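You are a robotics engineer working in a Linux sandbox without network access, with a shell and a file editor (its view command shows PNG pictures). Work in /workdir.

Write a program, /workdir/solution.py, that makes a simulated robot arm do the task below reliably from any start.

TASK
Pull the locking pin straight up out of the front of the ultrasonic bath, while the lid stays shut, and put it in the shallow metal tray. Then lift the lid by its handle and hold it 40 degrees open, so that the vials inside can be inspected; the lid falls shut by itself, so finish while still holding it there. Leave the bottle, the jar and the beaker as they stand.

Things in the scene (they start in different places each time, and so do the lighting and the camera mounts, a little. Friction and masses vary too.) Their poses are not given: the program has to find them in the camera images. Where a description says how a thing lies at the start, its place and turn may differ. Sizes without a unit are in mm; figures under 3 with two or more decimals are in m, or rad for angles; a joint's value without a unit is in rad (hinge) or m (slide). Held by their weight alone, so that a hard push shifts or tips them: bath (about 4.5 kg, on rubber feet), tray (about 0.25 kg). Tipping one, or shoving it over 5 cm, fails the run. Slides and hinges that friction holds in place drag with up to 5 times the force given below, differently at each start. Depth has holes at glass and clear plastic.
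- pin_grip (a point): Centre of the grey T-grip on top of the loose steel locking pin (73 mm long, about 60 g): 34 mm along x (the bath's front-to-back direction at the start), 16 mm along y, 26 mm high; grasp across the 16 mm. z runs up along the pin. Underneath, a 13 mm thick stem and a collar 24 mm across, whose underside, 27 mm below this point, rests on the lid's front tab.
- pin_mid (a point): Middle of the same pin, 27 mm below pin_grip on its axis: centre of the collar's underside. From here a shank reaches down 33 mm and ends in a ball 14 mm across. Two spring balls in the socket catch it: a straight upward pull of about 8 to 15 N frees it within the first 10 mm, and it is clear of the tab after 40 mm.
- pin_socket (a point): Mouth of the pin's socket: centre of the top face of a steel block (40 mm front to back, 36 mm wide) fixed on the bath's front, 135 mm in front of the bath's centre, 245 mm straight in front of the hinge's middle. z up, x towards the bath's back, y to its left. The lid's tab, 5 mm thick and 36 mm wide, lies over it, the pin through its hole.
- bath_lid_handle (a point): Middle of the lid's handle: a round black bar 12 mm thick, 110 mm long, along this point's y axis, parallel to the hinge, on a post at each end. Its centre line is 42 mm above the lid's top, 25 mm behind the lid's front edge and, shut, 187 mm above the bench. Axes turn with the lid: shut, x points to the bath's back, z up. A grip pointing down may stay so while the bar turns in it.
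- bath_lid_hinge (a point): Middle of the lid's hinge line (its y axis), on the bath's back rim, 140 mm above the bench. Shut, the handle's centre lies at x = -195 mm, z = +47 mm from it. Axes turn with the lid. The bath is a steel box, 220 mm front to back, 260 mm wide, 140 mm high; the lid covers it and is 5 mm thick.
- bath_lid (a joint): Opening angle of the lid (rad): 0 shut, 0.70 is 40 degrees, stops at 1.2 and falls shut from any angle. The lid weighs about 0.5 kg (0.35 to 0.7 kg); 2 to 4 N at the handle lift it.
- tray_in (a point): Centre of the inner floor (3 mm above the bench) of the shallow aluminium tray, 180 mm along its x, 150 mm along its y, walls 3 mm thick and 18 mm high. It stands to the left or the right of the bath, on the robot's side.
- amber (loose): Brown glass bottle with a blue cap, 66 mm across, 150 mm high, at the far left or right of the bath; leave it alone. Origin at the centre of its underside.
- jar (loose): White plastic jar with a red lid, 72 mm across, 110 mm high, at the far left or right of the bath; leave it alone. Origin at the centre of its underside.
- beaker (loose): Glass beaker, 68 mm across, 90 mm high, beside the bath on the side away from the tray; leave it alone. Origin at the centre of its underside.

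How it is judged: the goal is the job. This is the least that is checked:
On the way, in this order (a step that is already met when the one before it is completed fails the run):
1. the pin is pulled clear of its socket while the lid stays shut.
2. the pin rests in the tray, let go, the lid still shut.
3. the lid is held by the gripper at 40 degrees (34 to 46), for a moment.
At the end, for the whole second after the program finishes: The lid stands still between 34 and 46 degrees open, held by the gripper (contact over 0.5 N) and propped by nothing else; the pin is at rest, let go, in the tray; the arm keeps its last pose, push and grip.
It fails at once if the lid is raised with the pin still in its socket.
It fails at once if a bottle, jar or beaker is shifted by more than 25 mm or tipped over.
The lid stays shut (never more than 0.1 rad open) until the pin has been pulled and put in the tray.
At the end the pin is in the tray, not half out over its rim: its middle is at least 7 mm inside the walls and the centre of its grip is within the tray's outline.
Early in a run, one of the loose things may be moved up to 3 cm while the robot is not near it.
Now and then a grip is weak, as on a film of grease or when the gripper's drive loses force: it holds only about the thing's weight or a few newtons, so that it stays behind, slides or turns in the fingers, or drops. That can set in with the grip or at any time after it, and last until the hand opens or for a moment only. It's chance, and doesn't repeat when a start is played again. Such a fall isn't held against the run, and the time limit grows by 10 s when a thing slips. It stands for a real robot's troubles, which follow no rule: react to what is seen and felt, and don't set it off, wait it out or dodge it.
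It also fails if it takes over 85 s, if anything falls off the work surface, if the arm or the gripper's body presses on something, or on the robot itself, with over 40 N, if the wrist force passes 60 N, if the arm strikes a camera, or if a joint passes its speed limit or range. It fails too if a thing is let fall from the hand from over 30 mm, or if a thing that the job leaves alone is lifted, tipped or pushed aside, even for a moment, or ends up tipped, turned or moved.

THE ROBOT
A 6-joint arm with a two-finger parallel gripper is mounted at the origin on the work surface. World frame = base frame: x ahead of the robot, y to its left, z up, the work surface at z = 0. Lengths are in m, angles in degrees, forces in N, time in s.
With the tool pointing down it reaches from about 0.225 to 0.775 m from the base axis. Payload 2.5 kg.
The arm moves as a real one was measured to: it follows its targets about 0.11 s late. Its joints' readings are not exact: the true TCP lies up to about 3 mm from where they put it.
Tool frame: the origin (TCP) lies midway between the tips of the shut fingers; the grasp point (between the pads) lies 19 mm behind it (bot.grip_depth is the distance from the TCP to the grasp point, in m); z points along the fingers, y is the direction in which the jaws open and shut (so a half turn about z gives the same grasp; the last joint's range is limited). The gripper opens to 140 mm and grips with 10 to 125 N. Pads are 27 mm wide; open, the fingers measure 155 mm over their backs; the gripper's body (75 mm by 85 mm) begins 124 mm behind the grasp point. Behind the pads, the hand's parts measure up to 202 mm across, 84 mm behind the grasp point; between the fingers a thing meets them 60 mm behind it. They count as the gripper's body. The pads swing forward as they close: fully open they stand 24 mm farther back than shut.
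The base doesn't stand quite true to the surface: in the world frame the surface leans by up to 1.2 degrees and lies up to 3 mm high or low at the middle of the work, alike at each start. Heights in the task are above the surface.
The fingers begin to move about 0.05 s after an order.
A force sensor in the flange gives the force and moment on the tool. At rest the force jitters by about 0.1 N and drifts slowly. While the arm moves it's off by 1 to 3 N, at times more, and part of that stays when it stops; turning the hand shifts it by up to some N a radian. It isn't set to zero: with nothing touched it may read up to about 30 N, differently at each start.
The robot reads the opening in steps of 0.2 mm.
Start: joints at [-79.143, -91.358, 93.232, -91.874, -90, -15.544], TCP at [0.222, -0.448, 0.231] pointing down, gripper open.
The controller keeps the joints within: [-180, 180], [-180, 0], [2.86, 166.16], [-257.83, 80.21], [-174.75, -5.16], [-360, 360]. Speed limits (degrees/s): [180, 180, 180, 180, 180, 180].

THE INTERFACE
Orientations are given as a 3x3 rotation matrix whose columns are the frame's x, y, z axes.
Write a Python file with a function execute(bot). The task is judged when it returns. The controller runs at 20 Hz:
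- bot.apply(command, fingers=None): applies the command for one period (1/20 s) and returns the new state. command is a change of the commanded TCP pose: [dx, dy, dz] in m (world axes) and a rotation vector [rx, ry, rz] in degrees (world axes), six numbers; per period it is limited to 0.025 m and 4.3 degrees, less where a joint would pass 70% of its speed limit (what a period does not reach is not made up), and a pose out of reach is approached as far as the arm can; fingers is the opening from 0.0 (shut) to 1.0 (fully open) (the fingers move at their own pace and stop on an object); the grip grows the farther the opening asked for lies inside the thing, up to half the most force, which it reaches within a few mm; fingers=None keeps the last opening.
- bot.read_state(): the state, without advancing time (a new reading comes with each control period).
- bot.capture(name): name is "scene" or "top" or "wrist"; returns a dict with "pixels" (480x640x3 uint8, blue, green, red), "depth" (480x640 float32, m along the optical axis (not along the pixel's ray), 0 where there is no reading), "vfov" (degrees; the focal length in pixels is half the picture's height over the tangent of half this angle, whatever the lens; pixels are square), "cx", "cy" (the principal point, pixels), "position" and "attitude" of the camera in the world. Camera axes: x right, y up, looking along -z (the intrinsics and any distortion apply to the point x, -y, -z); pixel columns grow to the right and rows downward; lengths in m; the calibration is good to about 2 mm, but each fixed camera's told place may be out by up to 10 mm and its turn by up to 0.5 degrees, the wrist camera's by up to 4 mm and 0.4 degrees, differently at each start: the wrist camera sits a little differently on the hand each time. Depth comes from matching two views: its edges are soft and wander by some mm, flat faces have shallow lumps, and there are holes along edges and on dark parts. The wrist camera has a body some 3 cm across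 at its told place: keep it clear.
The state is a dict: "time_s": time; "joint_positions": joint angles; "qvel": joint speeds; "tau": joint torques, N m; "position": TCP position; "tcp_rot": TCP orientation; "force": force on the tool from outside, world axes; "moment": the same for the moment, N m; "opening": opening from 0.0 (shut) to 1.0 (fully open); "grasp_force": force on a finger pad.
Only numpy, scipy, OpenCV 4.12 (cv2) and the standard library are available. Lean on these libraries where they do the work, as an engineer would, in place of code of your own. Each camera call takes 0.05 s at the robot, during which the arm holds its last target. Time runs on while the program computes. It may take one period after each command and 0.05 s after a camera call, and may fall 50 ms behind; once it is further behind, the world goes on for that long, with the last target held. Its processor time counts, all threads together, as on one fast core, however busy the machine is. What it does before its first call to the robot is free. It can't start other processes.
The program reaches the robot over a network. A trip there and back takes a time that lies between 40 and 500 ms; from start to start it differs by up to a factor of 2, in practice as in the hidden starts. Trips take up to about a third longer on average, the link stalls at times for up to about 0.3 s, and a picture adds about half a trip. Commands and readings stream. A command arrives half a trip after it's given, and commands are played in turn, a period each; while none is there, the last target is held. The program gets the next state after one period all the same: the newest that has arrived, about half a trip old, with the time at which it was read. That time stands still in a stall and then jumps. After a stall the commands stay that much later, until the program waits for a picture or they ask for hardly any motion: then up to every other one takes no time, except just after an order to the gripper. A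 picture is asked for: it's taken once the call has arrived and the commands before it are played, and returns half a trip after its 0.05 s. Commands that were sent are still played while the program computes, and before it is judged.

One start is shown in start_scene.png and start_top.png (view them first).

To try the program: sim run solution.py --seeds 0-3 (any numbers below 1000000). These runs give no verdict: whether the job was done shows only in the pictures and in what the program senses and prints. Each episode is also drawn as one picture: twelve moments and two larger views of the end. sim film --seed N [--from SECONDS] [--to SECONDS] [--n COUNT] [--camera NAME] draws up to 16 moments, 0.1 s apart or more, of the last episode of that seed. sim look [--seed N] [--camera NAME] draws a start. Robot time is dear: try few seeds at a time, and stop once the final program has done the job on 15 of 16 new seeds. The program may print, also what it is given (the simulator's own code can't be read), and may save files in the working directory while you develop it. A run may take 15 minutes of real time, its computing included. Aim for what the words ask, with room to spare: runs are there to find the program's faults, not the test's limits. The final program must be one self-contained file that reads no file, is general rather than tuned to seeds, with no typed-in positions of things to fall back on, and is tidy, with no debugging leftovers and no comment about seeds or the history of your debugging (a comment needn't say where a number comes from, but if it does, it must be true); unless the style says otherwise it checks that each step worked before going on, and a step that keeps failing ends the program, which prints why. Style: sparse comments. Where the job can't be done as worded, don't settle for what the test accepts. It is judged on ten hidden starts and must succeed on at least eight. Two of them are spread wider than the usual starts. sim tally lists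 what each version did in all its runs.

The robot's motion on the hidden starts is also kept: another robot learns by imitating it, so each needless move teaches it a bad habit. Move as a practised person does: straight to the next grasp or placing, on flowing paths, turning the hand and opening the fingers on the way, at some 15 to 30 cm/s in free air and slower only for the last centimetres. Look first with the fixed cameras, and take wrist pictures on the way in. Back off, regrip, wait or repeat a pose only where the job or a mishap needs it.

View /workdir/start_scene.png

View /workdir/start_top.png

```bash
cd /workdir; ls -la; sim --help; sim run --help; sim look --help; sim film --help; python3 -V; nproc
```

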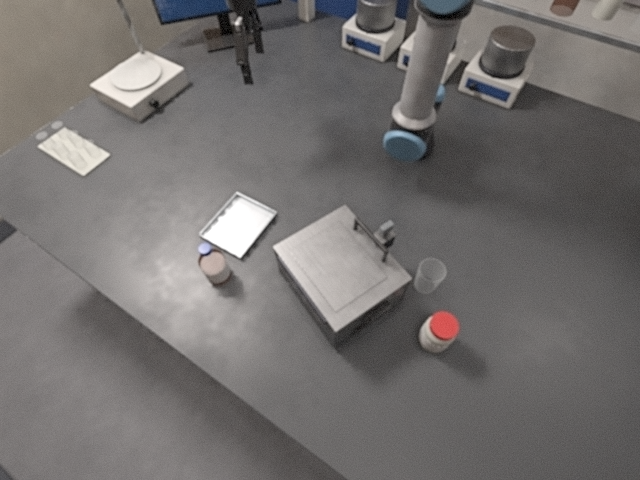

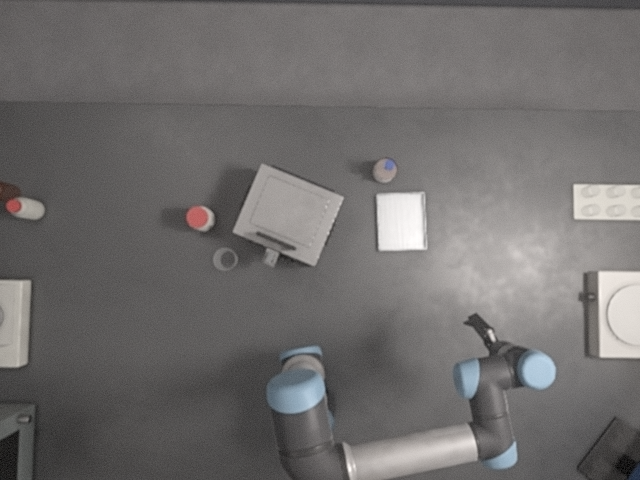

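```text
total 840
drwxr-xr-x  3 agent agent   4096 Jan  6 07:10 .
drwxr-xr-x 23 root  root    4096 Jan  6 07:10 ..
drwxr-xr-x  2 agent agent   4096 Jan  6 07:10 pics
-rw-r--r--  1 agent agent 428421 Jan  1  1970 start_scene.png
-rw-r--r--  1 agent agent 414909 Jan  1  1970 start_top.png
usage: sim [-h] {run,look,film,tally} ...

positional arguments:
  {run,look,film,tally}

options:
  -h, --help            show this help message and exit
usage: sim run [-h] [--seeds SEEDS] [--film] program

positional arguments:
  program

options:
  -h, --help     show this help message and exit
  --seeds SEEDS
  --film
usage: sim look [-h] [--seed SEED] [--camera CAMERA]

options:
  -h, --help       show this help message and exit
  --seed SEED
  --camera CAMERA
usage: sim film [-h] [--seed SEED] [--from START] [--to STOP] [--n N]
                [--camera CAMERA]

options:
  -h, --help       show this help message and exit
  --seed SEED
  --from START
  --to STOP
  --n N
  --camera CAMERA
Python 3.13.15
4
```

```bash
cd /workdir; for s in 1 2 3 4 5 6; do sim look --seed $s --camera top; done; sim look --seed 1 --camera wrist; sim look --seed 1; ls pics; sim tally
```

```text
picture: /workdir/pics/look_1.png
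picture: /workdir/pics/look_2.png
picture: /workdir/pics/look_3.png
picture: /workdir/pics/look_4.png
picture: /workdir/pics/look_5.png
picture: /workdir/pics/look_6.png
picture: /workdir/pics/look_7.png
picture: /workdir/pics/look_8.png
look_1.png
look_2.png
look_3.png
look_4.png
look_5.png
look_6.png
look_7.png
look_8.png
no runs yet
```

```bash
cd /workdir; python3 -c "
import cv2,numpy as np
im=[cv2.imread(f'pics/look_{i}.png') for i in range(1,9)]
print([i.shape for i in im])
cv2.imwrite('m.png',np.vstack([np.hstack(im[i:i+2]) for i in (0,2,4,6)]))"
```

View /workdir/m.png

```text
[(480, 640, 3), (480, 640, 3), (480, 640, 3), (480, 640, 3), (480, 640, 3), (480, 640, 3), (480, 640, 3), (480, 640, 3)]
```

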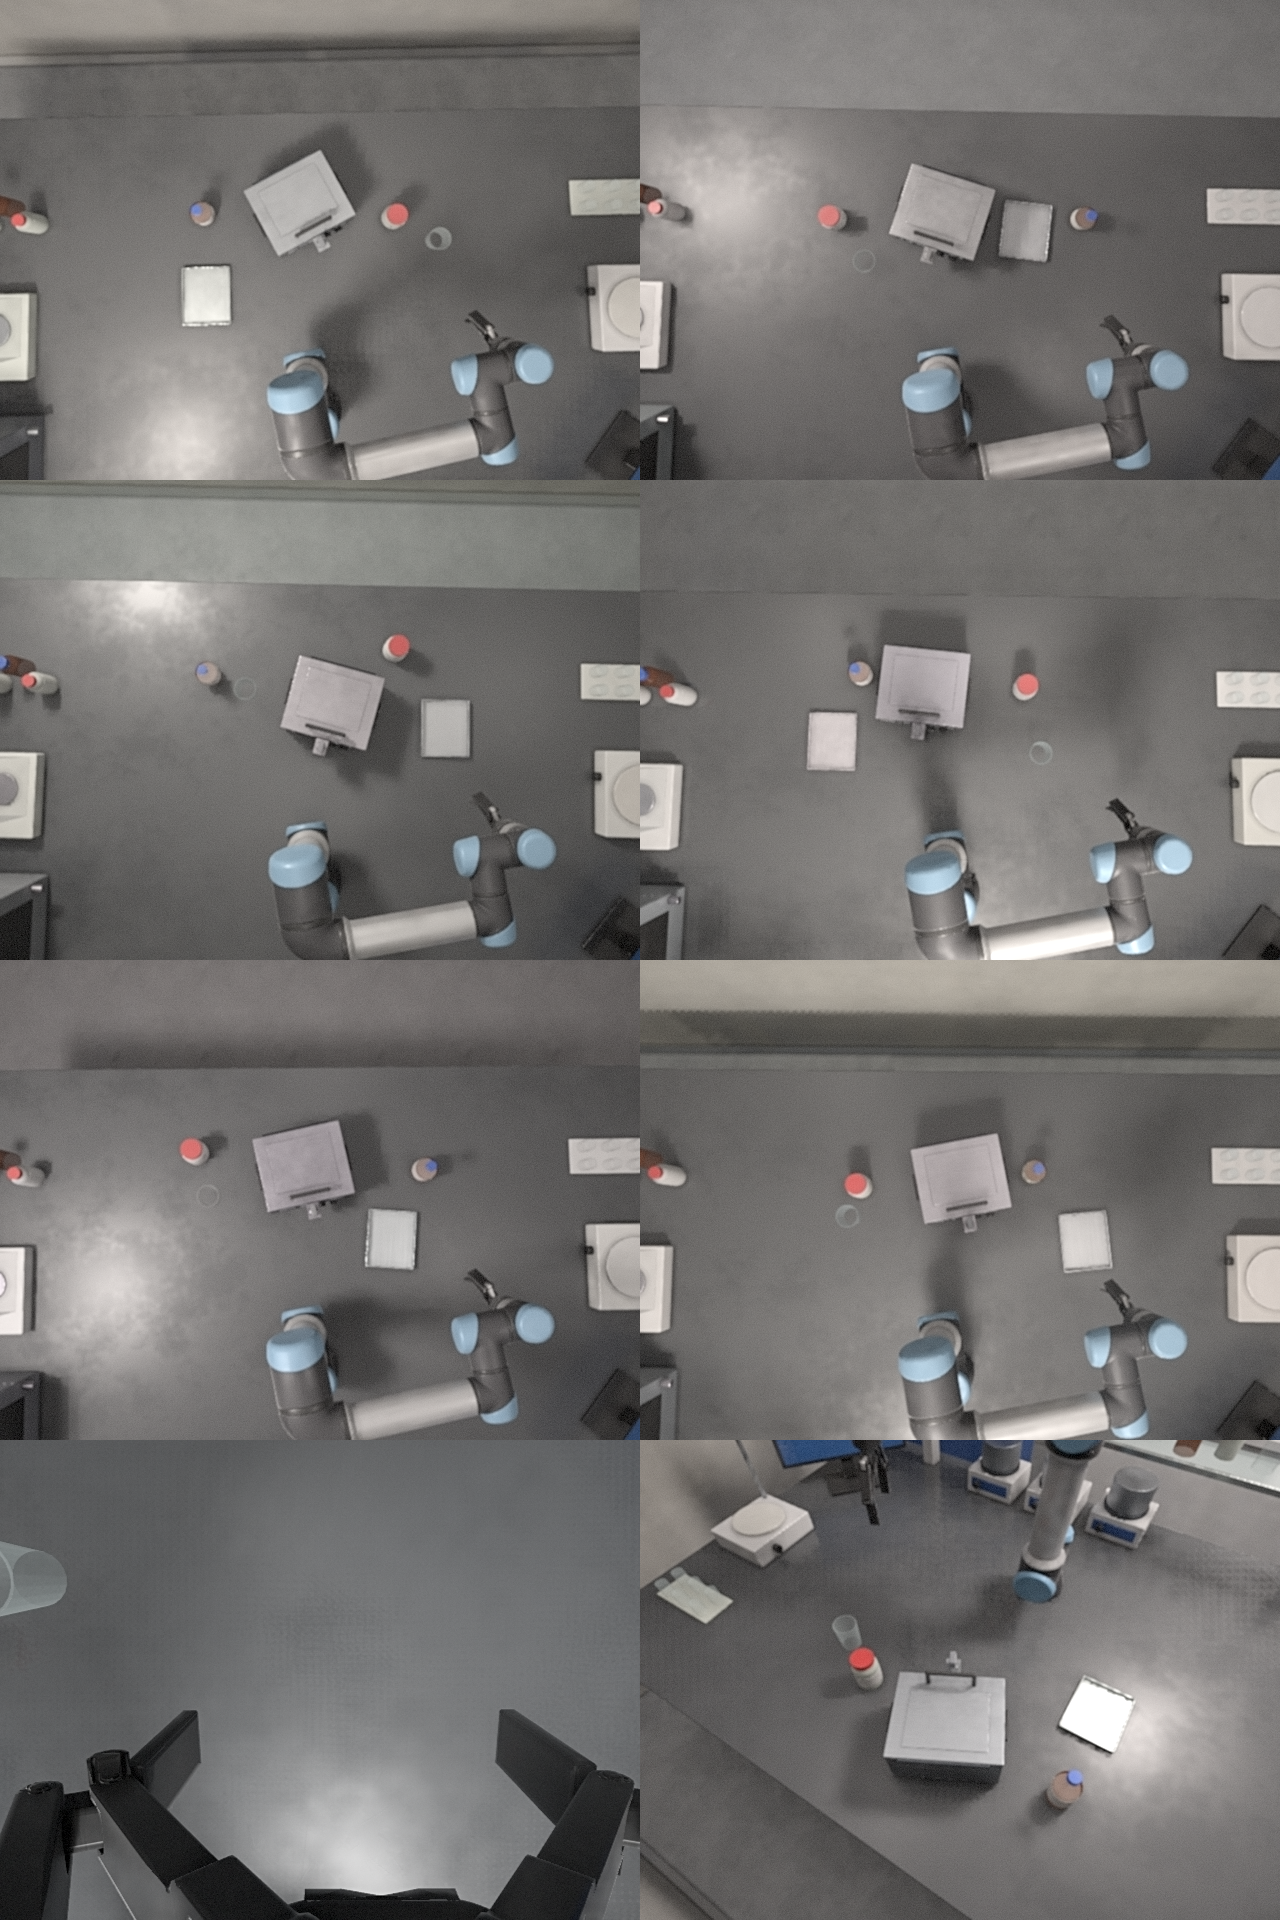

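```bash
cd /workdir; mkdir -p data; cat > cap.py <<'E'
import pickle,os,time
def execute(bot):
    s=bot.read_state()
    d={'s':s}
    for n in ('top','scene','wrist'):
        d[n]=bot.capture(n); print(n,bot.read_state()['time_s'])
    k=len(os.listdir('/workdir/data'))
    pickle.dump(d,open(f'/workdir/data/c{k}_{os.getpid()}.pkl','wb'))
    print(s,bot.grip_depth,[a for a in dir(bot) if a[0]!='_'])
    for n in ('top','scene','wrist'): print({k:v for k,v in d[n].items() if k not in('pixels','depth')})
E
time sim run cap.py --seeds 1-6; ls data
```

```text
seed 1: ran (1.9 s)
  peaks (forces smoothed over 0.04 s; joint_speed as a share of its limit): {'wrist_N': 0.02, 'joint_speed': 0.0}
  printed:
    top 0.1417
    scene 0.35
    wrist 0.5583
    {'time_s': 0.0, 'joint_positions': array([-79.14243106, -91.35812043,  93.23169242, -91.87378245,
           -90.00021046, -15.5441158 ]), 'qvel': array([-0.01412843,  0.00338551, -0.04309422,  0.04611706,  0.06522772,
            0.04311576]), 'tau': array([-2.66676383e-01, -2.23451946e+01, -2.36877289e+01, -2.68016567e+00,
            2.01924963e-02,  3.69309724e-02]), 'position': array([ 0.22234041, -0.44785399,  0.23119886]), 'tcp_rot': array([[ 4.44661517e-01, -8.95698686e-01, -2.91553415e-06],
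           [-8.95698686e-01, -4.44661517e-01, -4.29936415e-06],
           [ 2.55450898e-06,  4.52320189e-06, -1.00000000e+00]]), 'force': array([ 1.23629277, -9.21931057, -4.00857503]), 'moment': array([ 0.02463627,  0.00855266, -0.00223363]), 'grasp_force': 0.0, 'opening': 0.9995571428571428} 0.0188 ['PlanningError', 'apply', 'capture', 'grip_depth', 'read_state']
    {'vfov': 46.92065862908147, 'cx': 312.308345231908, 'cy': 229.87605927463963, 'position': array([3.95092760e-01, 1.03389890e-03, 1.76345123e+00]), 'attitude': array([[-0.02026415,  0.995904  , -0.0881169 ],
           [-0.99972643, -0.0212136 , -0.00985165],
           [-0.01168057,  0.08789315,  0.99606142]])}
    {'vfov': 65.94413862305285, 'cx': 322.1052712229388, 'cy': 245.98703908624788, 'position': array([0.93633315, 0.25529037, 0.90680734]), 'attitude': array([[-0.52296655, -0.73491517,  0.43174724],
           [ 0.85233179, -0.45449148,  0.25878179],
           [ 0.00604278,  0.50332611,  0.86407541]])}
    {'vfov': 56.65197286696148, 'cx': 324.21691349515714, 'cy': 236.627130953063, 'position': array([ 0.26648327, -0.50481208,  0.45671556]), 'attitude': array([[-0.89606658,  0.43432477,  0.09179698],
           [-0.44391741, -0.8760316 , -0.18843029],
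           [-0.00142289, -0.20959636,  0.97778696]])}
seed 2: ran (1.89 s)
  peaks (forces smoothed over 0.04 s; joint_speed as a share of its limit): {'wrist_N': 0.02, 'joint_speed': 0.0}
  printed:
    top 0.2333
    scene 0.3917
    wrist 0.5583
    {'time_s': 0.0, 'joint_positions': array([-79.14174351, -91.35812043,  93.23237997, -91.87378245,
           -90.00021046, -15.54342825]), 'qvel': array([-0.02017171, -0.02687121,  0.02910572,  0.06561887,  0.04174606,
           -0.03480249]), 'tau': array([-2.75140149e-01, -2.23801782e+01, -2.37089225e+01, -2.68685072e+00,
           -2.00623305e-02, -2.86152892e-02]), 'position': array([ 0.22234498, -0.44784712,  0.23119296]), 'tcp_rot': array([[ 4.44661517e-01, -8.95698686e-01, -5.17604226e-06],
           [-8.95698686e-01, -4.44661517e-01,  7.48575550e-06],
           [-9.00656817e-06,  1.30754686e-06, -1.00000000e+00]]), 'force': array([ -0.38605387,  -3.20490441, -13.40669277]), 'moment': array([ 0.09697908, -0.19510673,  0.04473181]), 'grasp_force': 0.0, 'opening': 0.9995571428571428} 0.0188 ['PlanningError', 'apply', 'capture', 'grip_depth', 'read_state']
    {'vfov': 46.92065862908147, 'cx': 312.308345231908, 'cy': 229.87605927463963, 'position': array([0.40976007, 0.01552242, 1.77502806]), 'attitude': array([[ 0.0114016 ,  0.99604719, -0.0880909 ],
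           [-0.99987219,  0.01234395,  0.0101602 ],
           [ 0.01120743,  0.0879638 ,  0.99606062]])}
    {'vfov': 65.94413862305285, 'cx': 322.1052712229388, 'cy': 245.98703908624788, 'position': array([0.94862803, 0.28842081, 0.92866271]), 'attitude': array([[-0.56945949, -0.70696914,  0.41941689],
           [ 0.82196864, -0.48405738,  0.30009334],
           [-0.00913489,  0.51563853,  0.85675753]])}
    {'vfov': 56.65197286696148, 'cx': 324.21691349515714, 'cy': 236.627130953063, 'position': array([ 0.26647946, -0.50481502,  0.45671646]), 'attitude': array([[-0.89606653,  0.43432487,  0.09179698],
           [-0.44391751, -0.87603155, -0.18843029],
           [-0.00142291, -0.20959636,  0.97778696]])}
seed 3: ran (1.67 s)
  peaks (forces smoothed over 0.04 s; joint_speed as a share of its limit): {'wrist_N': 0.02, 'joint_speed': 0.0}
  printed:
    top 0.1
    scene 0.225
    wrist 0.35
    {'time_s': 0.0, 'joint_positions': array([-79.14243106, -91.35812043,  93.23169242, -91.87378245,
           -89.99952291, -15.5441158 ]), 'qvel': array([-0.02815253,  0.01905595,  0.00359197,  0.07526556,  0.00280844,
           -0.02342211]), 'tau': array([-3.08357119e-01, -2.24389540e+01, -2.37178635e+01, -2.64232544e+00,
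           -1.33430758e-03, -5.71855418e-03]), 'position': array([ 0.22234447, -0.44785321,  0.23119886]), 'tcp_rot': array([[ 4.44661517e-01, -8.95698686e-01,  8.86964761e-06],
           [-8.95698686e-01, -4.44661517e-01, -2.03894587e-06],
           [ 5.77027209e-06, -7.03789095e-06, -1.00000000e+00]]), 'force': array([4.49296391, 0.2386376 , 0.92098463]), 'moment': array([-0.00914854, -0.058558  ,  0.04009416]), 'grasp_force': 0.0, 'opening': 0.9995571428571428} 0.0188 ['PlanningError', 'apply', 'capture', 'grip_depth', 'read_state']
    {'vfov': 46.92065862908147, 'cx': 312.308345231908, 'cy': 229.87605927463963, 'position': array([ 4.23395661e-01, -2.13681624e-04,  1.77289825e+00]), 'attitude': array([[ 0.02360944,  0.99762302, -0.06473715],
           [-0.99968247,  0.02298857, -0.01031889],
           [-0.00880614,  0.06496021,  0.997849  ]])}
    {'vfov': 65.94413862305285, 'cx': 322.1052712229388, 'cy': 245.98703908624788, 'position': array([0.94972946, 0.27248087, 0.93105706]), 'attitude': array([[-0.55669256, -0.71745988,  0.41874183],
           [ 0.8306936 , -0.47686902,  0.28730486],
           [-0.00644471,  0.50778664,  0.86145876]])}
    {'vfov': 56.65197286696148, 'cx': 324.21691349515714, 'cy': 236.627130953063, 'position': array([ 0.266486  , -0.50480965,  0.45671497]), 'attitude': array([[-0.89606649,  0.43432493,  0.09179701],
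           [-0.44391758, -0.87603156, -0.18843008],
           [-0.0014228 , -0.20959619,  0.977787  ]])}
seed 4: ran (1.81 s)
  peaks (forces smoothed over 0.04 s; joint_speed as a share of its limit): {'wrist_N': 0.02, 'joint_speed': 0.0}
  printed:
    top 0.125
    scene 0.2917
    wrist 0.4667
    {'time_s': 0.0, 'joint_positions': array([-79.14243106, -91.35812043,  93.23169242, -91.8730949 ,
           -90.00021046, -15.5441158 ]), 'qvel': array([-0.01014626,  0.00631834, -0.01549561,  0.02650244, -0.00998527,
            0.01235884]), 'tau': array([-2.82061474e-01, -2.24109712e+01, -2.37180413e+01, -2.67111223e+00,
           -5.55552027e-02, -2.17449603e-02]), 'position': array([ 0.22233964, -0.44784994,  0.23119766]), 'tcp_rot': array([[ 4.44661517e-01, -8.95698686e-01, -5.17595243e-06],
           [-8.95698686e-01, -4.44661517e-01,  7.48581762e-06],
           [-9.00658386e-06,  1.30743878e-06, -1.00000000e+00]]), 'force': array([-11.47309637,  -1.19310543,  -3.33621114]), 'moment': array([-0.05392909,  0.31383062,  0.0831117 ]), 'grasp_force': 0.0, 'opening': 0.9995571428571428} 0.0188 ['PlanningError', 'apply', 'capture', 'grip_depth', 'read_state']
    {'vfov': 46.92065862908147, 'cx': 312.308345231908, 'cy': 229.87605927463963, 'position': array([ 0.39846768, -0.01186969,  1.76272201]), 'attitude': array([[ 0.01082839,  0.99565062, -0.09253431],
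           [-0.99975504,  0.00899353, -0.0202231 ],
           [-0.01930294,  0.09273063,  0.99550411]])}
    {'vfov': 65.94413862305285, 'cx': 322.1052712229388, 'cy': 245.98703908624788, 'position': array([0.9459379 , 0.29623691, 0.93467581]), 'attitude': array([[-0.53329763, -0.71790136,  0.44744974],
           [ 0.84592185, -0.45062014,  0.28523272],
           [-0.00313909,  0.53062145,  0.8476031 ]])}
    {'vfov': 56.65197286696148, 'cx': 324.21691349515714, 'cy': 236.627130953063, 'position': array([ 0.26648207, -0.504813  ,  0.45671586]), 'attitude': array([[-0.89606667,  0.43432459,  0.09179694],
           [-0.44391723, -0.87603169, -0.18843029],
           [-0.00142288, -0.20959635,  0.97778696]])}
seed 5: ran (2.04 s)
  peaks (forces smoothed over 0.04 s; joint_speed as a share of its limit): {'wrist_N': 0.02, 'joint_speed': 0.0}
  printed:
    top 0.1167
    scene 0.4917
    wrist 0.6917
    {'time_s': 0.0, 'joint_positions': array([-79.14243106, -91.35812043,  93.23169242, -91.87447   ,
           -90.00021046, -15.54480335]), 'qvel': array([ 8.31852373e-03,  4.59875979e-02, -2.53376216e-02,  4.88069935e-03,
            2.73177103e-02,  6.93025813e-05]), 'tau': array([-2.78135826e-01, -2.24837098e+01, -2.37577927e+01, -2.65282000e+00,
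           -6.62070768e-02,  1.84497596e-02]), 'position': array([ 0.22234119, -0.44785804,  0.23120006]), 'tcp_rot': array([[ 4.44672265e-01, -8.95693350e-01, -6.55115870e-07],
           [-8.95693350e-01, -4.44672265e-01, -1.60845459e-05],
           [ 1.41155089e-05,  7.73913439e-06, -1.00000000e+00]]), 'force': array([  1.90424363, -10.83249738,  -2.19717323]), 'moment': array([-0.74973972, -0.07570867, -0.28340865]), 'grasp_force': 0.0, 'opening': 0.9995571428571428} 0.0188 ['PlanningError', 'apply', 'capture', 'grip_depth', 'read_state']
    {'vfov': 46.92065862908147, 'cx': 312.308345231908, 'cy': 229.87605927463963, 'position': array([0.40903848, 0.01104119, 1.7528273 ]), 'attitude': array([[-0.01890861,  0.99670858, -0.07883186],
           [-0.99980796, -0.01844345,  0.00662463],
           [ 0.0051489 ,  0.07894198,  0.99686592]])}
    {'vfov': 65.94413862305285, 'cx': 322.1052712229388, 'cy': 245.98703908624788, 'position': array([0.9395051 , 0.26722916, 0.93327915]), 'attitude': array([[-0.59079272, -0.69419301,  0.41116911],
           [ 0.80676059, -0.51463803,  0.29031889],
           [ 0.01006591,  0.50323332,  0.86409195]])}
    {'vfov': 56.65197286696148, 'cx': 324.21691349515714, 'cy': 236.627130953063, 'position': array([ 0.26648342, -0.50481315,  0.45671537]), 'attitude': array([[-0.89606649,  0.43432495,  0.09179693],
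           [-0.44391757, -0.87603151, -0.18843033],
           [-0.00142299, -0.20959637,  0.97778696]])}
seed 6: ran (1.76 s)
  peaks (forces smoothed over 0.04 s; joint_speed as a share of its limit): {'wrist_N': 0.02, 'joint_speed': 0.0}
  printed:
    top 0.1167
    scene 0.275
    wrist 0.425
    {'time_s': 0.0, 'joint_positions': array([-79.14311861, -91.35812043,  93.23169242, -91.87378245,
           -90.00089801, -15.5441158 ]), 'qvel': array([-0.03104774,  0.03662454,  0.00185867,  0.02267604, -0.0031434 ,
            0.01597424]), 'tau': array([-2.94402506e-01, -2.24151601e+01, -2.37115484e+01, -2.63392021e+00,
            1.79199026e-02,  1.77194208e-02]), 'position': array([ 0.22233099, -0.44785743,  0.23119886]), 'tcp_rot': array([[ 4.44650768e-01, -8.95704021e-01, -1.47007946e-05],
           [-8.95704022e-01, -4.44650768e-01, -6.55960602e-06],
           [-6.61254135e-07,  1.60842947e-05, -1.00000000e+00]]), 'force': array([-4.62568531, 12.51278567,  1.34942963]), 'moment': array([ 0.38074745,  0.17877232, -0.39710476]), 'grasp_force': 0.0, 'opening': 0.9995571428571428} 0.0188 ['PlanningError', 'apply', 'capture', 'grip_depth', 'read_state']
    {'vfov': 46.92065862908147, 'cx': 312.308345231908, 'cy': 229.87605927463963, 'position': array([ 0.43409555, -0.01394517,  1.75810054]), 'attitude': array([[ 0.01205643,  0.99729251, -0.07254171],
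           [-0.99992254,  0.01180025, -0.00395902],
           [-0.00309229,  0.07258383,  0.99735752]])}
    {'vfov': 65.94413862305285, 'cx': 322.1052712229388, 'cy': 245.98703908624788, 'position': array([0.93397878, 0.27342096, 0.93999176]), 'attitude': array([[-0.54545378, -0.72825392,  0.41488118],
           [ 0.83813908, -0.47497226,  0.26818695],
           [ 0.00174885,  0.49401172,  0.86945349]])}
    {'vfov': 56.65197286696148, 'cx': 324.21691349515714, 'cy': 236.627130953063, 'position': array([ 0.26648397, -0.50481087,  0.45671549]), 'attitude': array([[-0.89606649,  0.43432494,  0.09179698],
           [-0.44391758, -0.87603151, -0.18843028],
           [-0.00142292, -0.20959636,  0.97778696]])}
6 run
c0_1325.pkl
c1_1323.pkl
c2_1327.pkl
c3_1324.pkl
c4_1879.pkl
c5_1882.pkl

real	0m6.357s
user	0m0.022s
sys	0m0.009s
```

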